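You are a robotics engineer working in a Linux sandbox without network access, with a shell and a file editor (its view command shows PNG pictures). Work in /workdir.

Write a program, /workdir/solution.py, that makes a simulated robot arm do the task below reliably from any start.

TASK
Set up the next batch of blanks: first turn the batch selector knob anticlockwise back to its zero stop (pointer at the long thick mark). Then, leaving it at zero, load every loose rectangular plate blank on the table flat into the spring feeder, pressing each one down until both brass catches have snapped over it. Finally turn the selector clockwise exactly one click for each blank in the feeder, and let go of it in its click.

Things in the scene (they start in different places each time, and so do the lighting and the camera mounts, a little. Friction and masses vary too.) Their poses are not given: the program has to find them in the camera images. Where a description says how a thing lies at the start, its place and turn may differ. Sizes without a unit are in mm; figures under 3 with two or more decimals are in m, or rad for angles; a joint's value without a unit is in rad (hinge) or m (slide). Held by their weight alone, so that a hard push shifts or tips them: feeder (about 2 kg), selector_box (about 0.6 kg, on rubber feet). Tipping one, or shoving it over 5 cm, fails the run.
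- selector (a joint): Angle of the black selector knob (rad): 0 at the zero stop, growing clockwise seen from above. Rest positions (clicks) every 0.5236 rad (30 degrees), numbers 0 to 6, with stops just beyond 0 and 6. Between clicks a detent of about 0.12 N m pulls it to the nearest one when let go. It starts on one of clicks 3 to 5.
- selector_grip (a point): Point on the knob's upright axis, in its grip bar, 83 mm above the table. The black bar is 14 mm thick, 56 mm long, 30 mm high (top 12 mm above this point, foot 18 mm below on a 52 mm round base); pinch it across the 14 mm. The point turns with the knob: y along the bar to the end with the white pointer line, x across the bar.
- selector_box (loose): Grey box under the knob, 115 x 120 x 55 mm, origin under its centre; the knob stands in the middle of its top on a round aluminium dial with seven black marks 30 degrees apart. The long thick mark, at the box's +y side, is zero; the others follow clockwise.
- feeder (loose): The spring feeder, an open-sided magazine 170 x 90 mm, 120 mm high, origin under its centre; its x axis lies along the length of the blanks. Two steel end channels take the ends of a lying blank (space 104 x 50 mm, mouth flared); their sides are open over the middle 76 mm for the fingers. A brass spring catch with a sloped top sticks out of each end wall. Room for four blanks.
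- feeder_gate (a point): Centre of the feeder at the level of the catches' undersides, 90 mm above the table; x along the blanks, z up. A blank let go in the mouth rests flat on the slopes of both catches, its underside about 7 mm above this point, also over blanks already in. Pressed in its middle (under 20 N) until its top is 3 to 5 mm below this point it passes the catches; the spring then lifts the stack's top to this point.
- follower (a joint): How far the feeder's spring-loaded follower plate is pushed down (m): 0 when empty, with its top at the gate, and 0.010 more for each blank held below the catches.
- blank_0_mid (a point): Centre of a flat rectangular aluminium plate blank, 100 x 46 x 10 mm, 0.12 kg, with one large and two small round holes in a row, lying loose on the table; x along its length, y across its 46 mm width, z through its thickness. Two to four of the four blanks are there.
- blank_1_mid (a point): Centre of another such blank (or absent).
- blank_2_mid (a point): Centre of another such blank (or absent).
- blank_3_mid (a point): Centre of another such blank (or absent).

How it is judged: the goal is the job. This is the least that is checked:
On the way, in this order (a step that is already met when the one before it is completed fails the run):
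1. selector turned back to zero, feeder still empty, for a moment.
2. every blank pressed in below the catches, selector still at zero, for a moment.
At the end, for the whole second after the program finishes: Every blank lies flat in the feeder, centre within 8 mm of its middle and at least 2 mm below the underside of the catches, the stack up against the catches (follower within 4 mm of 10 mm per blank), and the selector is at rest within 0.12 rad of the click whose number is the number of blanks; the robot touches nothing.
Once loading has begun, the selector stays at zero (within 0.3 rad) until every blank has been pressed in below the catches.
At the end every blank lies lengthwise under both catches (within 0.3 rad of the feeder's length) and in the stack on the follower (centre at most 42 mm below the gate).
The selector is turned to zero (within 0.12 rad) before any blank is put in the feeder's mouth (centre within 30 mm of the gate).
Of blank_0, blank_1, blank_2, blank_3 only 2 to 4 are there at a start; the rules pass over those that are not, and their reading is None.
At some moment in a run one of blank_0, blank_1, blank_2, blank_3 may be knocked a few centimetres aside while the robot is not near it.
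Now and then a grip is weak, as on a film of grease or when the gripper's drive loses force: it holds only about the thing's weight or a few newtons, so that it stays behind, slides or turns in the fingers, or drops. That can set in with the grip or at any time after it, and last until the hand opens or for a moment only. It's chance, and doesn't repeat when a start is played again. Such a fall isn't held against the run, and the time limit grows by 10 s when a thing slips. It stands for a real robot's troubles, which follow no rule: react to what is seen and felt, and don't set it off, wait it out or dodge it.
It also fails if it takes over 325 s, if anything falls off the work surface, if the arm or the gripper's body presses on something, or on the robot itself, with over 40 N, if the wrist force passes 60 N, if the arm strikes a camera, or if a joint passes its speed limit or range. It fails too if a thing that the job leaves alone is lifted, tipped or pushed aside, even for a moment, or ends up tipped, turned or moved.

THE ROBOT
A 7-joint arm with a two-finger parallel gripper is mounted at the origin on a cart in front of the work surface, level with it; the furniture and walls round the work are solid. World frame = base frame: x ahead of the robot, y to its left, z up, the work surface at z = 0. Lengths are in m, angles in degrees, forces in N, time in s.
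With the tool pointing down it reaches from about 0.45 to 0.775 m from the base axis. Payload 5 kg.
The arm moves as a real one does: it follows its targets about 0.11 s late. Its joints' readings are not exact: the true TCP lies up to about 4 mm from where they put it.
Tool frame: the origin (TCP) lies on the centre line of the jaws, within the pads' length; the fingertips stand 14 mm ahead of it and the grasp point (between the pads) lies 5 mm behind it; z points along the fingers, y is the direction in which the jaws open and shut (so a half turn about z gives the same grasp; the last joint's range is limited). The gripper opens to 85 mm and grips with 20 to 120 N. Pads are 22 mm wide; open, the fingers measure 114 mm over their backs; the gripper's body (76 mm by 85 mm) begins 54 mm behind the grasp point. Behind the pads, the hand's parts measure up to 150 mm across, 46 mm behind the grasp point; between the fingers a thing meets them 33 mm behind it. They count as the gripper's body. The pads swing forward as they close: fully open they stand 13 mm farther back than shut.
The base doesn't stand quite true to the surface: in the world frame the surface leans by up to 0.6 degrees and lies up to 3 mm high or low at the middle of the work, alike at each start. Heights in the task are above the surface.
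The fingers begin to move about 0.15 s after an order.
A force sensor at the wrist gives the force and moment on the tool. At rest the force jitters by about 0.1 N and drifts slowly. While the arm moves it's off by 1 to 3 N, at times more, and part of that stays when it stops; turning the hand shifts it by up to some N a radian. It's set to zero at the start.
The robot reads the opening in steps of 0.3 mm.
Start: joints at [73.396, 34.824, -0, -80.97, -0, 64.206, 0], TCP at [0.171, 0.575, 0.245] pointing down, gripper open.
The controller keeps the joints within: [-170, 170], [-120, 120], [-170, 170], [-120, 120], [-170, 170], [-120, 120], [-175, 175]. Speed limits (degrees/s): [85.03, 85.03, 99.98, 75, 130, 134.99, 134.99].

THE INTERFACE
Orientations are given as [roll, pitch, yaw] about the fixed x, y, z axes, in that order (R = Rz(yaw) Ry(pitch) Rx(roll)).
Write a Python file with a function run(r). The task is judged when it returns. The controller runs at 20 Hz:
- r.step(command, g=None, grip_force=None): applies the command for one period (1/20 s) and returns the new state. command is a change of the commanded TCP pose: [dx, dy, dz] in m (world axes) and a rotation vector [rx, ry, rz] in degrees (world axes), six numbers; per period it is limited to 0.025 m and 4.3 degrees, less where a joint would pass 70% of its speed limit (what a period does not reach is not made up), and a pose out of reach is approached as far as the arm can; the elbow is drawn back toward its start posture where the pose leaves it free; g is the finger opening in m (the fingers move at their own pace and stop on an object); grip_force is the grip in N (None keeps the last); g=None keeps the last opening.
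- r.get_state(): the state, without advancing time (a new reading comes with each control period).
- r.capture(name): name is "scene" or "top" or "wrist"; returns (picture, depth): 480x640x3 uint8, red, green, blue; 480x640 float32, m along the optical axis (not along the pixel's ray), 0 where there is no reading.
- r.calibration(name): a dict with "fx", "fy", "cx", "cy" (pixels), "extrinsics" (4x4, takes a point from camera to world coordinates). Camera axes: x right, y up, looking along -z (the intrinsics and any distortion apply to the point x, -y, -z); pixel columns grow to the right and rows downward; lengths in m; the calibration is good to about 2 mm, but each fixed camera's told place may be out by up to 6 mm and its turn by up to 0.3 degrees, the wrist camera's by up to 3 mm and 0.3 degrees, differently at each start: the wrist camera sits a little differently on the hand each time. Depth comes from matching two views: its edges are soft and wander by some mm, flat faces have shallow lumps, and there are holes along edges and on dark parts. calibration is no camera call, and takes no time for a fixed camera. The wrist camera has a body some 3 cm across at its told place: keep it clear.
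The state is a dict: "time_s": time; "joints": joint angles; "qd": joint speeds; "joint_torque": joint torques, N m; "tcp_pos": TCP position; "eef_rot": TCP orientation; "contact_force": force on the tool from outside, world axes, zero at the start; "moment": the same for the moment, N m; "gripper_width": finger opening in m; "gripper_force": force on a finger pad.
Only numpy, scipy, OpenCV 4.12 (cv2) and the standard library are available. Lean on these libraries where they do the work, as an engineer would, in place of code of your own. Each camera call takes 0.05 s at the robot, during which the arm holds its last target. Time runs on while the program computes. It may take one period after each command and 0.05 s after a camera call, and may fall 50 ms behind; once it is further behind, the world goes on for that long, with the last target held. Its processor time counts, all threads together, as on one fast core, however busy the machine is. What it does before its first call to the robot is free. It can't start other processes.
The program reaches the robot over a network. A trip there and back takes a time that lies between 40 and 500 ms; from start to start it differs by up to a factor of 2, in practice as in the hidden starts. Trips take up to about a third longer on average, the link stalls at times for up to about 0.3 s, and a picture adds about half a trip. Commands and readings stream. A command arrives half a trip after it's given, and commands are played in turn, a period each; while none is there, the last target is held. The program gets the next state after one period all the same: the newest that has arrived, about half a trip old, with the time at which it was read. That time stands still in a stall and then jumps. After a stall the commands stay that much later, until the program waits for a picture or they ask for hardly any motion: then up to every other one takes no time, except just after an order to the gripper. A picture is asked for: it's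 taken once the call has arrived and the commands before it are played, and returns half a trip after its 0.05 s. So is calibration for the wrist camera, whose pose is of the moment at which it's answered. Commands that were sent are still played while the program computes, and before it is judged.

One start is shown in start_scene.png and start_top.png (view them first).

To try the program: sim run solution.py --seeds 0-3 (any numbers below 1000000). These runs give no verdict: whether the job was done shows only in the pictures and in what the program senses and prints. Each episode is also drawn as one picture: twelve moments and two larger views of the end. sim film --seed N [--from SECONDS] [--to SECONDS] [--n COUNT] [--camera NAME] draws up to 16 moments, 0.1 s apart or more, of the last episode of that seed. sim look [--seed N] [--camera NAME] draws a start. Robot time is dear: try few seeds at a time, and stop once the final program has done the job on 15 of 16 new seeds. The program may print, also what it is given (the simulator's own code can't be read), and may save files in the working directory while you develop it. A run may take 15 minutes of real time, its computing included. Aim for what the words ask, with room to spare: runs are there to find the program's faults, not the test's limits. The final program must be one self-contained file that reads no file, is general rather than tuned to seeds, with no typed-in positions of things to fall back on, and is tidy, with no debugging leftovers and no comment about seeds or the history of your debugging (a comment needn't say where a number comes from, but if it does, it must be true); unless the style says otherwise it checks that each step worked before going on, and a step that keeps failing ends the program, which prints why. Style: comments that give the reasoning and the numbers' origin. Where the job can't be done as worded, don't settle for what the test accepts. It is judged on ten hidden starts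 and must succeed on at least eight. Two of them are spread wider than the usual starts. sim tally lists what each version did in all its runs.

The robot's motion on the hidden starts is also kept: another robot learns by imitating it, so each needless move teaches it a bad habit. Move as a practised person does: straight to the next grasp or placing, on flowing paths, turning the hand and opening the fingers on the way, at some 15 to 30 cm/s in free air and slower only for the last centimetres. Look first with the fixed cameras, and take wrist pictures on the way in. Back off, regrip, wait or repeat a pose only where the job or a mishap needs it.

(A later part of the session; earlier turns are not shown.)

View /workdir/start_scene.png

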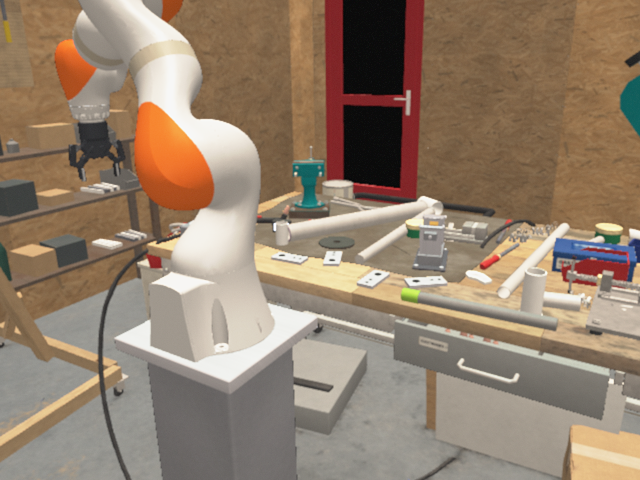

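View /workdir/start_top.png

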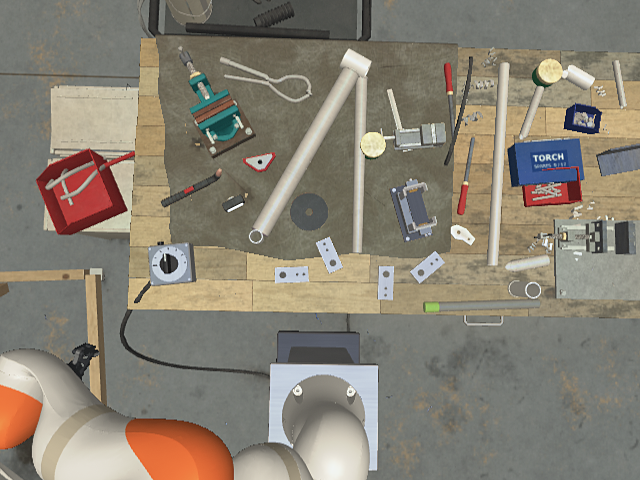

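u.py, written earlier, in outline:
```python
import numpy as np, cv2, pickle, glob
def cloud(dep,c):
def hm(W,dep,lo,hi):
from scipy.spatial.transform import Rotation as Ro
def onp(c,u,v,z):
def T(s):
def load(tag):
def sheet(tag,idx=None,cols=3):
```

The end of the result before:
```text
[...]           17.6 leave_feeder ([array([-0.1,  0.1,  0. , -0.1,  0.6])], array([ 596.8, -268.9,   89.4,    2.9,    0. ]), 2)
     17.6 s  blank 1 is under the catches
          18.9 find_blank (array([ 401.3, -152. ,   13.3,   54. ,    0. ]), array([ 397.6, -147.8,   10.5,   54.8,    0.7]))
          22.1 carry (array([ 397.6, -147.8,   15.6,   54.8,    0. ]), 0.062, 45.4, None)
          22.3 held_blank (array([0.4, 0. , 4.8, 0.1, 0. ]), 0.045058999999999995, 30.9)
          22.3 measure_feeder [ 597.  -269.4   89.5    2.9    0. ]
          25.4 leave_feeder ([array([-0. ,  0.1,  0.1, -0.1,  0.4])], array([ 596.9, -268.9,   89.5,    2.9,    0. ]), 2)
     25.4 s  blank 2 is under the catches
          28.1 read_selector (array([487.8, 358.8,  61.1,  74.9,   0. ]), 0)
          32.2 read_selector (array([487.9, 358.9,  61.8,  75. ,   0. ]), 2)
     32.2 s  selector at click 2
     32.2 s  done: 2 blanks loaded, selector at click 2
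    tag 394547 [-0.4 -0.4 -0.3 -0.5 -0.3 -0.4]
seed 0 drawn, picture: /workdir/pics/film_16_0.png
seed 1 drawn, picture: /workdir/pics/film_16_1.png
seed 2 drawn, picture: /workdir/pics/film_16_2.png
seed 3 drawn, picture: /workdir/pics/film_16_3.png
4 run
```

View /workdir/pics/film_16_1.png

```bash
cd /workdir; python3 -c "
from u import *
trace('872485',8.9,10.7);print();trace('228572',26.2,27.5);print();trace('228572',37.3,38.5);print();trace('228572',43.1,45.6);sheet('228572',[4,5,6,8,9,10])"
```

View /workdir/m.png

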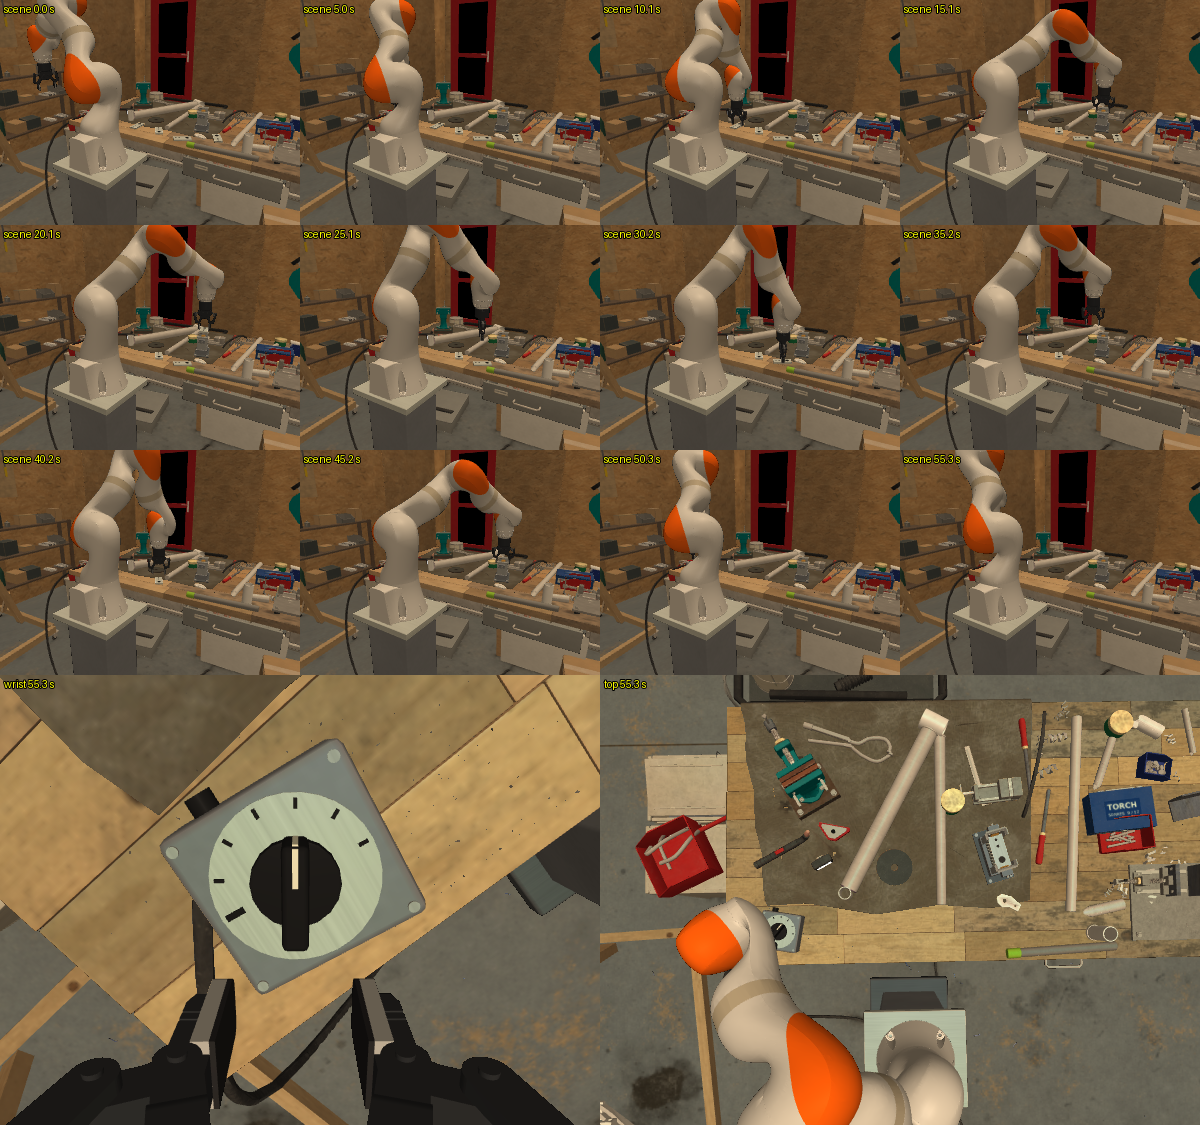

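```text
8.94 [410.2 177.9 129.7] 126.0 [410.3 178.  130. ] 126.0 [ 0.1  0.5 -0. ] [-0.01  0.    0.  ] 62.0 0.0
8.98 [410.1 177.8 128.6] 126.0 [410.3 177.9 130. ] 126.0 [0.1 0.5 0.1] [-0.   -0.01  0.01] 62.0 0.0
9.03 [409.6 177.6 125.7] 126.0 [410.3 178.  129.9] 126.0 [0.  0.6 0.4] [-0. -0.  0.] 62.0 0.0
9.09 [408.9 177.2 120.3] 126.0 [410.3 177.9 129.1] 126.0 [0.1 0.3 1. ] [-0.   -0.01  0.01] 62.0 0.0
9.14 [408.  176.6 112.3] 126.0 [410.1 177.7 127.2] 126.0 [0.7 0.2 1.6] [-0.01 -0.01  0.  ] 62.0 0.0
9.18 [406.9 176.  102.1] 126.0 [409.6 177.5 124.2] 126.0 [0.8 0.7 1.2] [ 0.   -0.01  0.  ] 62.0 0.0
9.23 [405.9 175.4  90.4] 126.0 [409.  177.2 118.6] 126.0 [0.8 1.3 1.7] [ 0.   -0.    0.01] 62.0 0.0
9.28 [405.1 175.   78.4] 126.0 [408.2 176.7 110.8] 126.0 [-0.2 -0.2  0.3] [-0.02  0.03  0.01] 62.0 0.0
9.33 [404.6 174.7  67. ] 126.0 [407.3 176.1 101.8] 126.0 [0.7 0.4 1.7] [-0.01  0.01  0.01] 62.0 0.0
9.39 [404.4 174.6  56.8] 126.0 [406.2 175.5  89.2] 126.0 [0.  0.  1.1] [-0.01  0.01  0.01] 62.0 0.0
9.43 [404.3 174.5  48.1] 126.0 [405.6 175.2  79.8] 126.0 [1.3 1.4 0.5] [-0.02  0.01  0.  ] 62.0 0.0
9.48 [404.3 174.5  41. ] 126.0 [405.1 174.8  68.7] 126.0 [-0.1  0.6 -1.4] [-0.01  0.01  0.01] 62.0 0.0
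9.54 [404.3 174.5  35.3] 126.0 [404.6 174.6  57.1] 126.0 [ 0.5 -0.  -2.1] [-0.01  0.01  0.01] 62.0 0.0
9.58 [404.3 174.5  30.8] 126.0 [404.4 174.6  49.9] 126.0 [ 0.5 -0.2 -1.8] [-0.01  0.    0.01] 62.0 0.0
9.62 [404.3 174.5  27.1] 126.0 [404.3 174.5  44.9] 126.0 [-0.3  0.  -1.6] [-0.01  0.    0.01] 62.0 0.0
9.62 [404.3 174.5  24.1] 126.0 [404.3 174.5  44.9] 126.0 [-0.3  0.  -1.6] [-0.01  0.    0.01] 62.0 0.0
9.72 [404.3 174.5  21.8] 126.0 [404.2 174.5  32.6] 126.0 [ 0.5 -0.  -1.1] [-0.   -0.01  0.01] 62.0 0.0
9.78 [404.3 174.5  20.2] 126.0 [404.2 174.5  28.9] 126.0 [-0.4  0.1 -1.8] [-0.01 -0.    0.01] 62.0 0.0
9.84 [404.3 174.5  19.2] 126.0 [404.2 174.5  26.9] 126.0 [0.1 0.4 0.6] [-0.    0.    0.01] 62.0 0.0
9.88 [404.3 174.5  18.7] 126.0 [404.3 174.5  25.1] 126.0 [ 0.1  0.6 -0.2] [-0.01 -0.    0.01] 62.0 0.0
9.93 [404.3 174.5  18.6] 126.0 [404.3 174.5  22.9] 126.0 [-0.  -0.  -0.5] [-0.01  0.    0.  ] 62.0 0.0
9.99 [404.3 174.5  18.5] 126.0 [404.3 174.5  20.9] 126.0 [-0.2  0.6 -0.1] [-0.01 -0.    0.  ] 62.0 0.0
10.04 [404.3 174.5  18.5] 126.0 [404.3 174.5  19.7] 126.0 [-0.1  0.7 -0.1] [-0.01 -0.01  0.01] 62.0 0.0
10.09 [404.3 174.5  18.5] 126.0 [404.3 174.5  19. ] 126.0 [ 0.2  0.4 -0.1] [-0.    0.    0.01] 62.0 0.0
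10.13 [404.3 174.5  18.5] 126.0 [404.3 174.5  18.8] 126.0 [ 0.1  0.4 -0.2] [-0.   -0.    0.01] 62.0 0.0
10.19 [404.3 174.5  18.5] 126.0 [404.3 174.5  18.6] 126.0 [-0.   0.4 -0.1] [-0.01 -0.01  0.  ] 62.0 0.0
10.23 [404.3 174.5  18.5] 126.0 [404.3 174.5  18.6] 126.0 [-0.   0.4 -0. ] [-0.01  0.    0.01] 62.0 0.0
10.29 [404.3 174.5  18.5] 126.0 [404.3 174.5  18.6] 126.0 [ 0.1  0.5 -0.4] [-0.   -0.01  0.01] 58.5 0.0
10.33 [404.3 174.5  18.6] 126.0 [404.3 174.6  18.6] 126.0 [ 0.   0.5 -0.1] [-0.    0.    0.01] 52.5 0.0
10.38 [404.3 174.5  19.1] 126.0 [404.3 174.5  18.6] 126.0 [-3.2 -1.  24.7] [-0.27  0.51  0.01] 45.3 19.9
10.43 [404.3 174.5  18.6] 126.0 [404.3 174.5  18.7] 126.0 [-2.4 -0.4 12.9] [-0.14  0.46  0.01] 45.1 28.6
10.48 [404.3 174.5  18.5] 126.0 [404.3 174.6  18.7] 126.0 [-2.2 -0.4 11. ] [-0.15  0.44  0.01] 45.1 28.9
10.53 [404.3 174.5  18.8] 126.0 [404.4 174.5  18.8] 126.0 [-0.9 -0.1  3.2] [-0.11  0.15  0.  ] 45.1 30.1
10.58 [404.3 174.5  20. ] 126.0 [404.3 174.5  18.9] 126.0 [ 0.2  0.4 -1. ] [ 0. -0.  0.] 44.8 30.8
10.63 [404.3 174.5  22.9] 126.0 [404.4 174.5  18.8] 126.0 [-0.9  0.1  6.8] [-0.06  0.14  0.01] 44.8 31.6
10.69 [404.3 174.5  28.3] 126.0 [404.3 174.5  18.8] 126.0 [-0.7 -0.   6.7] [-0.1   0.17  0.01] 44.8 31.6

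26.21 [ 397.3 -231.9   17.8] -57.9 [ 397.2 -231.9   25.3] -57.9 [-2.1  1.7 -0.9] [-0.    0.01 -0.03] 62.0 0.0
26.25 [ 397.3 -231.9   16.8] -57.9 [ 397.3 -231.9   22.7] -57.9 [-2.1  1.3 -0.8] [-0.    0.02 -0.03] 62.0 0.0
26.31 [ 397.3 -231.9   16.3] -57.9 [ 397.3 -231.9   19.9] -57.9 [-2.2  1.5 -1. ] [ 0.    0.02 -0.04] 62.0 0.0
26.35 [ 397.3 -231.9   16.1] -57.9 [ 397.3 -231.9   18.4] -57.9 [-2.5  1.2 -0.8] [-0.    0.02 -0.03] 62.0 0.0
26.40 [ 397.3 -231.9   16.1] -57.9 [ 397.3 -231.9   17.2] -57.9 [-2.8  1.5 -0.5] [ 0.    0.01 -0.03] 62.0 0.0
26.45 [ 397.3 -231.9   16.1] -57.9 [ 397.3 -231.9   16.6] -57.9 [-2.8  1.5 -0.4] [ 0.01  0.02 -0.03] 62.0 0.0
26.51 [ 397.3 -231.9   16.1] -57.9 [ 397.3 -231.9   16.2] -57.9 [-2.8  1.6 -0.2] [ 0.01  0.02 -0.04] 62.0 0.0
26.56 [ 397.3 -231.9   16.1] -57.9 [ 397.3 -231.9   16.1] -57.9 [-2.8  1.4 -0.1] [-0.    0.01 -0.04] 62.0 0.0
26.61 [ 397.3 -231.9   16.1] -57.9 [ 397.3 -231.9   16.1] -57.9 [-2.8  1.5 -0.1] [ 0.    0.02 -0.03] 62.0 0.0
26.64 [ 397.3 -231.9   16.1] -57.9 [ 397.3 -231.9   16.1] -57.9 [-2.7  1.5 -0.2] [ 0.    0.02 -0.04] 58.5 0.0
26.71 [ 397.3 -231.9   16.1] -57.9 [ 397.3 -231.9   16.1] -57.9 [-2.8  1.4 -0.1] [-0.    0.01 -0.04] 48.8 0.0
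26.76 [ 397.3 -231.9   16.2] -57.9 [ 397.4 -232.    16.2] -57.9 [-4.8  2.6 14.8] [ 0.22  0.43 -0.04] 45.1 28.2
26.80 [ 397.3 -231.9   16.6] -57.9 [ 397.4 -232.    16.2] -57.9 [-4.3  2.4 11. ] [ 0.2   0.39 -0.03] 45.1 29.0
26.80 [ 397.3 -231.9   17.9] -57.9 [ 397.4 -232.    16.2] -57.9 [-4.3  2.4 11. ] [ 0.2   0.39 -0.03] 45.1 29.0
26.80 [ 397.3 -231.9   20.6] -57.9 [ 397.4 -232.    16.2] -57.9 [-4.3  2.4 11. ] [ 0.2   0.39 -0.03] 45.1 29.0
26.96 [ 397.3 -231.9   25.5] -57.9 [ 397.3 -232.    16.5] -57.9 [-2.8  1.5 -1. ] [ 0.    0.02 -0.04] 44.8 30.8
27.00 [ 397.4 -231.9   32.8] -57.9 [ 397.3 -232.    16.6] -57.9 [-2.6  1.4 -1.1] [ 0.    0.02 -0.03] 44.8 30.8
27.06 [ 397.7 -232.    42.4] -57.8 [ 397.3 -231.9   17. ] -57.9 [-2.7  1.9 -1.6] [ 0.01 -0.01 -0.04] 45.6 12.9
27.11 [ 398.3 -232.1   53.9] -57.5 [ 397.3 -231.8   18.4] -57.9 [-2.8  1.2 -2.1] [ 0.    0.   -0.04] 45.6 11.5
27.15 [ 399.4 -232.3   66.5] -57.1 [ 397.2 -231.8   20.6] -57.9 [-2.5  1.1 -2.1] [ 0.01 -0.01 -0.03] 45.6 8.0
27.21 [ 401.4 -232.7   79.6] -56.4 [ 397.2 -231.9   26. ] -57.9 [-2.4  1.6 -1.8] [-0.    0.02 -0.04] 39.9 0.0
27.26 [ 402.8 -233.    89.4] -55.9 [ 397.4 -231.8   33.1] -57.8 [-3.   1.4 -1.3] [ 0.    0.02 -0.04] 32.1 0.0
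27.31 [ 403.8 -233.2   95.9] -55.5 [ 397.7 -231.9   42.3] -57.7 [-3.2  1.3 -0.8] [ 0.01  0.03 -0.03] 30.1 0.0
27.36 [ 404.3 -233.3   99.2] -55.3 [ 398.4 -232.1   53.3] -57.5 [-3.6  1.2 -1.4] [ 0.01  0.04 -0.03] 30.1 0.0
27.41 [ 404.3 -233.3   99.4] -55.3 [ 399.7 -232.3   65.4] -57.0 [-2.9  1.7  0.7] [ 0.02  0.04 -0.03] 30.1 0.0
27.46 [ 404.3 -233.3  100.6] -55.3 [ 401.4 -232.7   77.2] -56.5 [-3.4  2.   0.8] [ 0.01  0.01 -0.03] 30.1 0.0

37.32 [433.5 -62.5  20.3] 31.5 [433.4 -62.5  30. ] 31.5 [-1.2  0.3 -0.9] [-0.01  0.01 -0.  ] 62.0 0.0
37.36 [433.5 -62.5  18.5] 31.5 [433.4 -62.5  26.7] 31.5 [-1.2  0.2 -0.3] [-0.  0. -0.] 62.0 0.0
37.42 [433.5 -62.5  17.4] 31.5 [433.5 -62.5  23.1] 31.5 [-0.7  0.3  0.2] [-0.01  0.   -0.  ] 62.0 0.0
37.47 [433.5 -62.5  16.8] 31.5 [433.5 -62.5  20.6] 31.5 [-1.  -0.2 -0.3] [0.   0.01 0.  ] 62.0 0.0
37.52 [433.5 -62.5  16.6] 31.5 [433.5 -62.5  18.9] 31.5 [-0.9 -0.3 -0.2] [-0.01  0.    0.  ] 62.0 0.0
37.57 [433.5 -62.5  16.6] 31.5 [433.5 -62.5  17.7] 31.5 [-1.  -0.2 -0.2] [-0.    0.01  0.  ] 62.0 0.0
37.62 [433.5 -62.5  16.6] 31.5 [433.5 -62.5  17.1] 31.5 [-1.  -0.1 -0.1] [-0.    0.01  0.  ] 62.0 0.0
37.67 [433.5 -62.5  16.6] 31.5 [433.5 -62.5  16.8] 31.5 [-1.1 -0.3 -0. ] [-0.01  0.01  0.  ] 62.0 0.0
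37.72 [433.5 -62.5  16.6] 31.5 [433.5 -62.5  16.7] 31.5 [-1.  -0.2 -0.1] [-0.01  0.    0.  ] 62.0 0.0
37.76 [433.5 -62.5  16.6] 31.5 [433.5 -62.5  16.6] 31.5 [-1.  -0.4  0.1] [-0.  0. -0.] 62.0 0.0
37.81 [433.5 -62.5  16.6] 31.5 [433.5 -62.5  16.6] 31.5 [-1.  -0.3  0. ] [-0.01  0.   -0.01] 57.4 0.0
37.87 [433.5 -62.5  16.6] 31.5 [433.5 -62.5  16.6] 31.5 [-1.2 -0.4 -0.1] [-0.  0.  0.] 48.8 0.0
37.92 [433.5 -62.5  16.7] 31.5 [433.6 -62.4  16.7] 31.5 [-3.6  0.6 16.5] [0.21 0.47 0.  ] 45.1 28.0
37.97 [433.5 -62.5  17.1] 31.5 [433.6 -62.5  16.8] 31.5 [-3.3  0.8 12.3] [0.22 0.45 0.01] 45.1 28.8
38.02 [433.5 -62.5  18.4] 31.5 [433.5 -62.4  16.8] 31.5 [-2.8  1.   9.9] [0.27 0.38 0.  ] 45.1 29.1
38.06 [433.5 -62.5  21.2] 31.5 [433.5 -62.4  16.9] 31.5 [-1.2  0.1 -0.1] [ 0.03  0.01 -0.  ] 45.1 30.6
38.10 [433.5 -62.5  26. ] 31.5 [433.5 -62.5  17.2] 31.5 [-1.4 -0.3 -1.7] [-0.01  0.01 -0.  ] 45.1 30.5
38.16 [433.6 -62.6  33.3] 31.5 [433.4 -62.5  18.6] 31.5 [-1.4 -0.1 -1.8] [-0.   -0.    0.01] 45.6 8.8
38.21 [433.8 -62.8  43. ] 31.5 [433.3 -62.5  21.1] 31.5 [-0.6 -0.3 -2.3] [-0.04 -0.02 -0.01] 45.9 3.6
38.27 [434.1 -63.3  54.5] 31.5 [433.4 -62.5  26.6] 31.5 [-0.4 -0.  -2. ] [-0.01  0.01 -0.  ] 41.6 0.0
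38.30 [434.4 -63.7  63.1] 31.4 [433.4 -62.5  31. ] 31.5 [-1.4 -0.6 -1.5] [ 0.    0.01 -0.01] 36.4 0.0
38.37 [434.6 -63.9  68.8] 31.4 [433.7 -62.8  42.8] 31.5 [-1.  -0.8  0.5] [-0.    0.02  0.  ] 30.1 0.0
38.42 [434.7 -64.   71.7] 31.4 [434.1 -63.3  52.6] 31.5 [-1.4  1.1  1.6] [-0.01  0.01  0.  ] 30.1 0.0
38.46 [434.7 -64.   71.9] 31.4 [434.5 -63.6  59.6] 31.4 [-1.3  0.9  1.6] [-0.01  0.   -0.  ] 30.1 0.0

43.12 [ 596.  -271.1  169.8] 15.5 [ 595.8 -271.1  169.9] 15.5 [-1.7 -0.1 -1.2] [-0.    0.01 -0.01] 44.8 30.9
43.17 [ 596.8 -270.9  169.4] 15.5 [ 595.9 -271.1  169.9] 15.5 [-1.9 -0.1 -1. ] [-0.01  0.02 -0.01] 44.8 30.9
43.21 [ 598.6 -270.4  168.3] 15.5 [ 595.9 -271.1  169.8] 15.5 [-2.  -0.  -0.9] [-0.01  0.03 -0.  ] 44.8 30.9
43.25 [ 602.  -269.6  166.3] 15.5 [ 596.3 -271.   169.7] 15.5 [-2.3 -0.  -0.9] [-0.01  0.05  0.  ] 44.8 30.9
43.32 [ 606.9 -268.3  163.2] 15.5 [ 597.7 -270.7  168.9] 15.5 [-3.1 -0.4 -0.6] [-0.03  0.08 -0.  ] 44.8 30.9
43.36 [ 612.7 -266.7  158.8] 15.5 [ 599.5 -270.3  167.8] 15.5 [-3.3 -0.6  0.4] [-0.03  0.09 -0.01] 44.8 30.9
43.41 [ 618.7 -265.1  153.4] 15.5 [ 603.  -269.4  165.7] 15.5 [-3.3 -0.9  0.3] [-0.03  0.09 -0.  ] 44.8 30.9
43.47 [ 623.9 -263.8  147.3] 15.5 [ 608.7 -267.9  161.8] 15.5 [-3.   0.1 -0. ] [-0.02  0.05 -0.  ] 44.8 30.9
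43.50 [ 627.6 -262.8  141. ] 15.5 [ 612.4 -267.   158.9] 15.5 [-1.7 -0.1  0.5] [-0.01  0.01 -0.  ] 44.8 30.9
43.57 [ 629.8 -262.2  135. ] 15.5 [ 619.7 -265.   151.9] 15.5 [-1.8  0.1 -0.1] [ 0.01 -0.04 -0.  ] 44.8 30.9
43.61 [ 630.8 -262.   129.5] 15.5 [ 623.5 -263.9  147. ] 15.5 [-0.5 -0.  -1.3] [ 0.03 -0.06 -0.01] 44.8 30.9
43.67 [ 631.1 -261.9  124.8] 15.5 [ 627.2 -262.8  140.4] 15.5 [-0.4 -0.7 -0.6] [ 0.02 -0.05 -0.01] 44.8 30.9
43.71 [ 631.2 -261.8  121. ] 15.5 [ 629.  -262.3  135.7] 15.5 [-1.2 -0.2 -0.8] [-0.   -0.05 -0.01] 44.8 30.9
43.76 [ 631.2 -261.8  117.9] 15.5 [ 630.3 -261.9  130.4] 15.5 [-1.6 -0.2 -0.7] [ 0.   -0.03 -0.01] 44.8 30.9
43.82 [ 631.2 -261.8  115.4] 15.5 [ 630.8 -261.8  124.9] 15.5 [-0.8 -0.4 -1.7] [-0.   -0.01 -0.01] 44.8 30.9
43.87 [ 631.2 -261.8  113.2] 15.5 [ 631.  -261.8  121.2] 15.5 [-1.7 -0.3 -1.6] [-0.01 -0.   -0.  ] 44.8 30.9
43.92 [ 631.2 -261.8  111.1] 15.5 [ 631.  -261.8  118. ] 15.5 [-1.7 -0.7 -1.4] [-0.01  0.01 -0.01] 44.8 30.9
43.97 [ 631.2 -261.8  109.1] 15.5 [ 631.1 -261.8  115.4] 15.5 [-1.5  0.  -1.1] [-0.01  0.   -0.  ] 44.8 30.9
44.01 [ 631.2 -261.8  107.1] 15.5 [ 631.1 -261.8  113.5] 15.5 [-0.2  0.2  0.3] [ 0.07 -0.27 -0.  ] 44.8 31.0
44.06 [ 631.2 -261.8  105.1] 15.5 [ 631.3 -261.8  111.5] 15.5 [-1.5 -0.5  1.8] [-0.   -0.02 -0.01] 44.8 31.1
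44.12 [ 631.2 -261.8  103.1] 15.5 [ 631.3 -261.8  109.1] 15.5 [-1.5 -0.1  1.7] [-0.01 -0.02 -0.01] 44.8 31.1
44.16 [ 631.2 -261.8  101.1] 15.5 [ 631.3 -261.8  107.4] 15.5 [-0.8 -0.4 -0.5] [-0.01 -0.06 -0.01] 44.8 31.0
44.22 [ 631.2 -261.8   99.1] 15.5 [ 631.3 -261.8  105.2] 15.5 [-2.  -0.2  3.7] [ 0.    0.09 -0.01] 44.8 31.4
44.26 [ 631.2 -261.8   97.3] 15.5 [ 631.3 -261.9  103.5] 15.5 [-2.5  0.2  3.7] [ 0.02  0.1  -0.01] 44.8 31.4
44.32 [ 631.2 -261.8   95.6] 15.5 [ 631.3 -261.9  101.3] 15.5 [-2.1  0.4  3.7] [ 0.03  0.11 -0.01] 44.8 31.4
44.36 [ 631.2 -261.8   94.2] 15.5 [ 631.3 -261.8   99.6] 15.5 [-2.   0.2  4.1] [ 0.03  0.12 -0.01] 44.8 31.4
44.42 [ 631.2 -261.8   93.2] 15.5 [ 631.2 -261.9   97.4] 15.5 [-2.1  0.5  4.1] [ 0.04  0.12 -0.01] 44.8 31.4
44.47 [ 631.2 -261.8   92.5] 15.5 [ 631.2 -261.8   95.8] 15.5 [-2.1  0.5  4.3] [ 0.04  0.11 -0.  ] 44.8 31.5
44.51 [ 631.2 -261.8   92.2] 15.5 [ 631.3 -261.8   94.7] 15.5 [-1.8  0.6  3.9] [ 0.04  0.08 -0.01] 44.8 31.4
44.57 [ 631.2 -261.8   92.1] 15.5 [ 631.3 -261.8   93.5] 15.5 [-1.6  0.2  3.8] [ 0.04  0.09 -0.01] 44.8 31.4
44.61 [ 631.2 -261.8   92.1] 15.5 [ 631.2 -261.9   92.9] 15.5 [-2.   0.3  3.9] [ 0.05  0.09 -0.01] 44.8 31.4
44.67 [ 631.2 -261.8   92.1] 15.5 [ 631.3 -261.8   92.5] 15.5 [-2.2  0.3  3.9] [ 0.06  0.12 -0.  ] 44.8 31.4
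44.72 [ 631.2 -261.8   92.1] 15.5 [ 631.3 -261.8   92.4] 15.5 [-2.2  0.4  3.8] [ 0.07  0.14 -0.01] 44.8 31.4
44.77 [ 631.2 -261.8   92.1] 15.5 [ 631.3 -261.8   92.3] 15.5 [-2.2  0.4  4. ] [ 0.08  0.16 -0.01] 44.8 31.4
44.82 [ 631.2 -261.8   92.1] 15.5 [ 631.3 -261.9   92.3] 15.5 [-2.2  0.2  4. ] [ 0.06  0.14 -0.01] 44.8 31.4
44.86 [ 631.2 -261.8   92.1] 15.5 [ 631.3 -261.9   92.3] 15.5 [-2.2  0.2  4. ] [ 0.06  0.13 -0.  ] 44.8 31.4
44.91 [ 631.2 -261.8   92.1] 15.5 [ 631.2 -261.9   92.3] 15.5 [-2.1  0.3  4.1] [ 0.06  0.14 -0.01] 44.8 31.4
44.97 [ 631.2 -261.8   92.2] 15.5 [ 631.2 -261.8   92.2] 15.5 [-1.5 -0.4 -0.2] [-0.01  0.01 -0.  ] 50.8 0.0
45.01 [ 631.2 -261.8   92.7] 15.5 [ 631.2 -261.9   92.1] 15.5 [-1.5 -0.3 -0.1] [-0.01  0.02 -0.01] 56.8 0.0
45.07 [ 631.2 -261.8   94.2] 15.5 [ 631.2 -261.8   92.2] 15.5 [-1.6 -0.3 -0.1] [-0.    0.01 -0.  ] 61.7 0.0
45.11 [ 631.2 -261.8   97.4] 15.5 [ 631.2 -261.8   92.3] 15.5 [-1.6 -0.3 -0.4] [-0.01  0.01 -0.01] 62.0 0.0
45.17 [ 631.2 -261.8  102.9] 15.5 [ 631.1 -261.8   93.2] 15.5 [-1.5 -0.1 -0.9] [-0.    0.01 -0.  ] 62.0 0.0
45.21 [ 630.9 -261.6  110.8] 15.5 [ 631.  -261.8   94.6] 15.5 [-1.8 -0.2 -1.3] [-0.01  0.01 -0.01] 62.0 0.0
45.27 [ 630.1 -260.9  120.6] 15.5 [ 631.  -261.8   98.7] 15.5 [-1.5  0.3 -1.7] [-0.01  0.   -0.  ] 62.0 0.0
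45.32 [ 628.3 -259.2  131.5] 15.5 [ 630.8 -261.6  104.3] 15.5 [-0.8 -0.2 -2.8] [-0.02 -0.   -0.  ] 62.0 0.0
45.37 [ 625.1 -256.2  142.3] 15.5 [ 630.5 -261.2  112.2] 15.5 [-1.1 -0.9 -0.8] [-0.04 -0.02 -0.  ] 62.0 0.0
45.42 [ 620.2 -251.6  152.3] 15.5 [ 629.4 -260.3  121.7] 15.5 [-1.3 -1.9  0.1] [-0.06 -0.04 -0.01] 62.0 0.0
45.47 [ 613.9 -245.7  161. ] 15.5 [ 627.4 -258.5  132.2] 15.5 [-0.9 -1.2  1.1] [-0.07 -0.05 -0.01] 62.0 0.0
45.51 [ 606.5 -238.8  168.5] 15.5 [ 624.8 -255.9  140.8] 15.5 [-0.9 -1.8  0.8] [-0.07 -0.06 -0.  ] 62.0 0.0
45.57 [ 599.  -231.8  175. ] 15.5 [ 619.3 -250.7  152.2] 15.5 [-0.1 -2.2  0.6] [-0.07 -0.05  0.  ] 62.0 0.0
```

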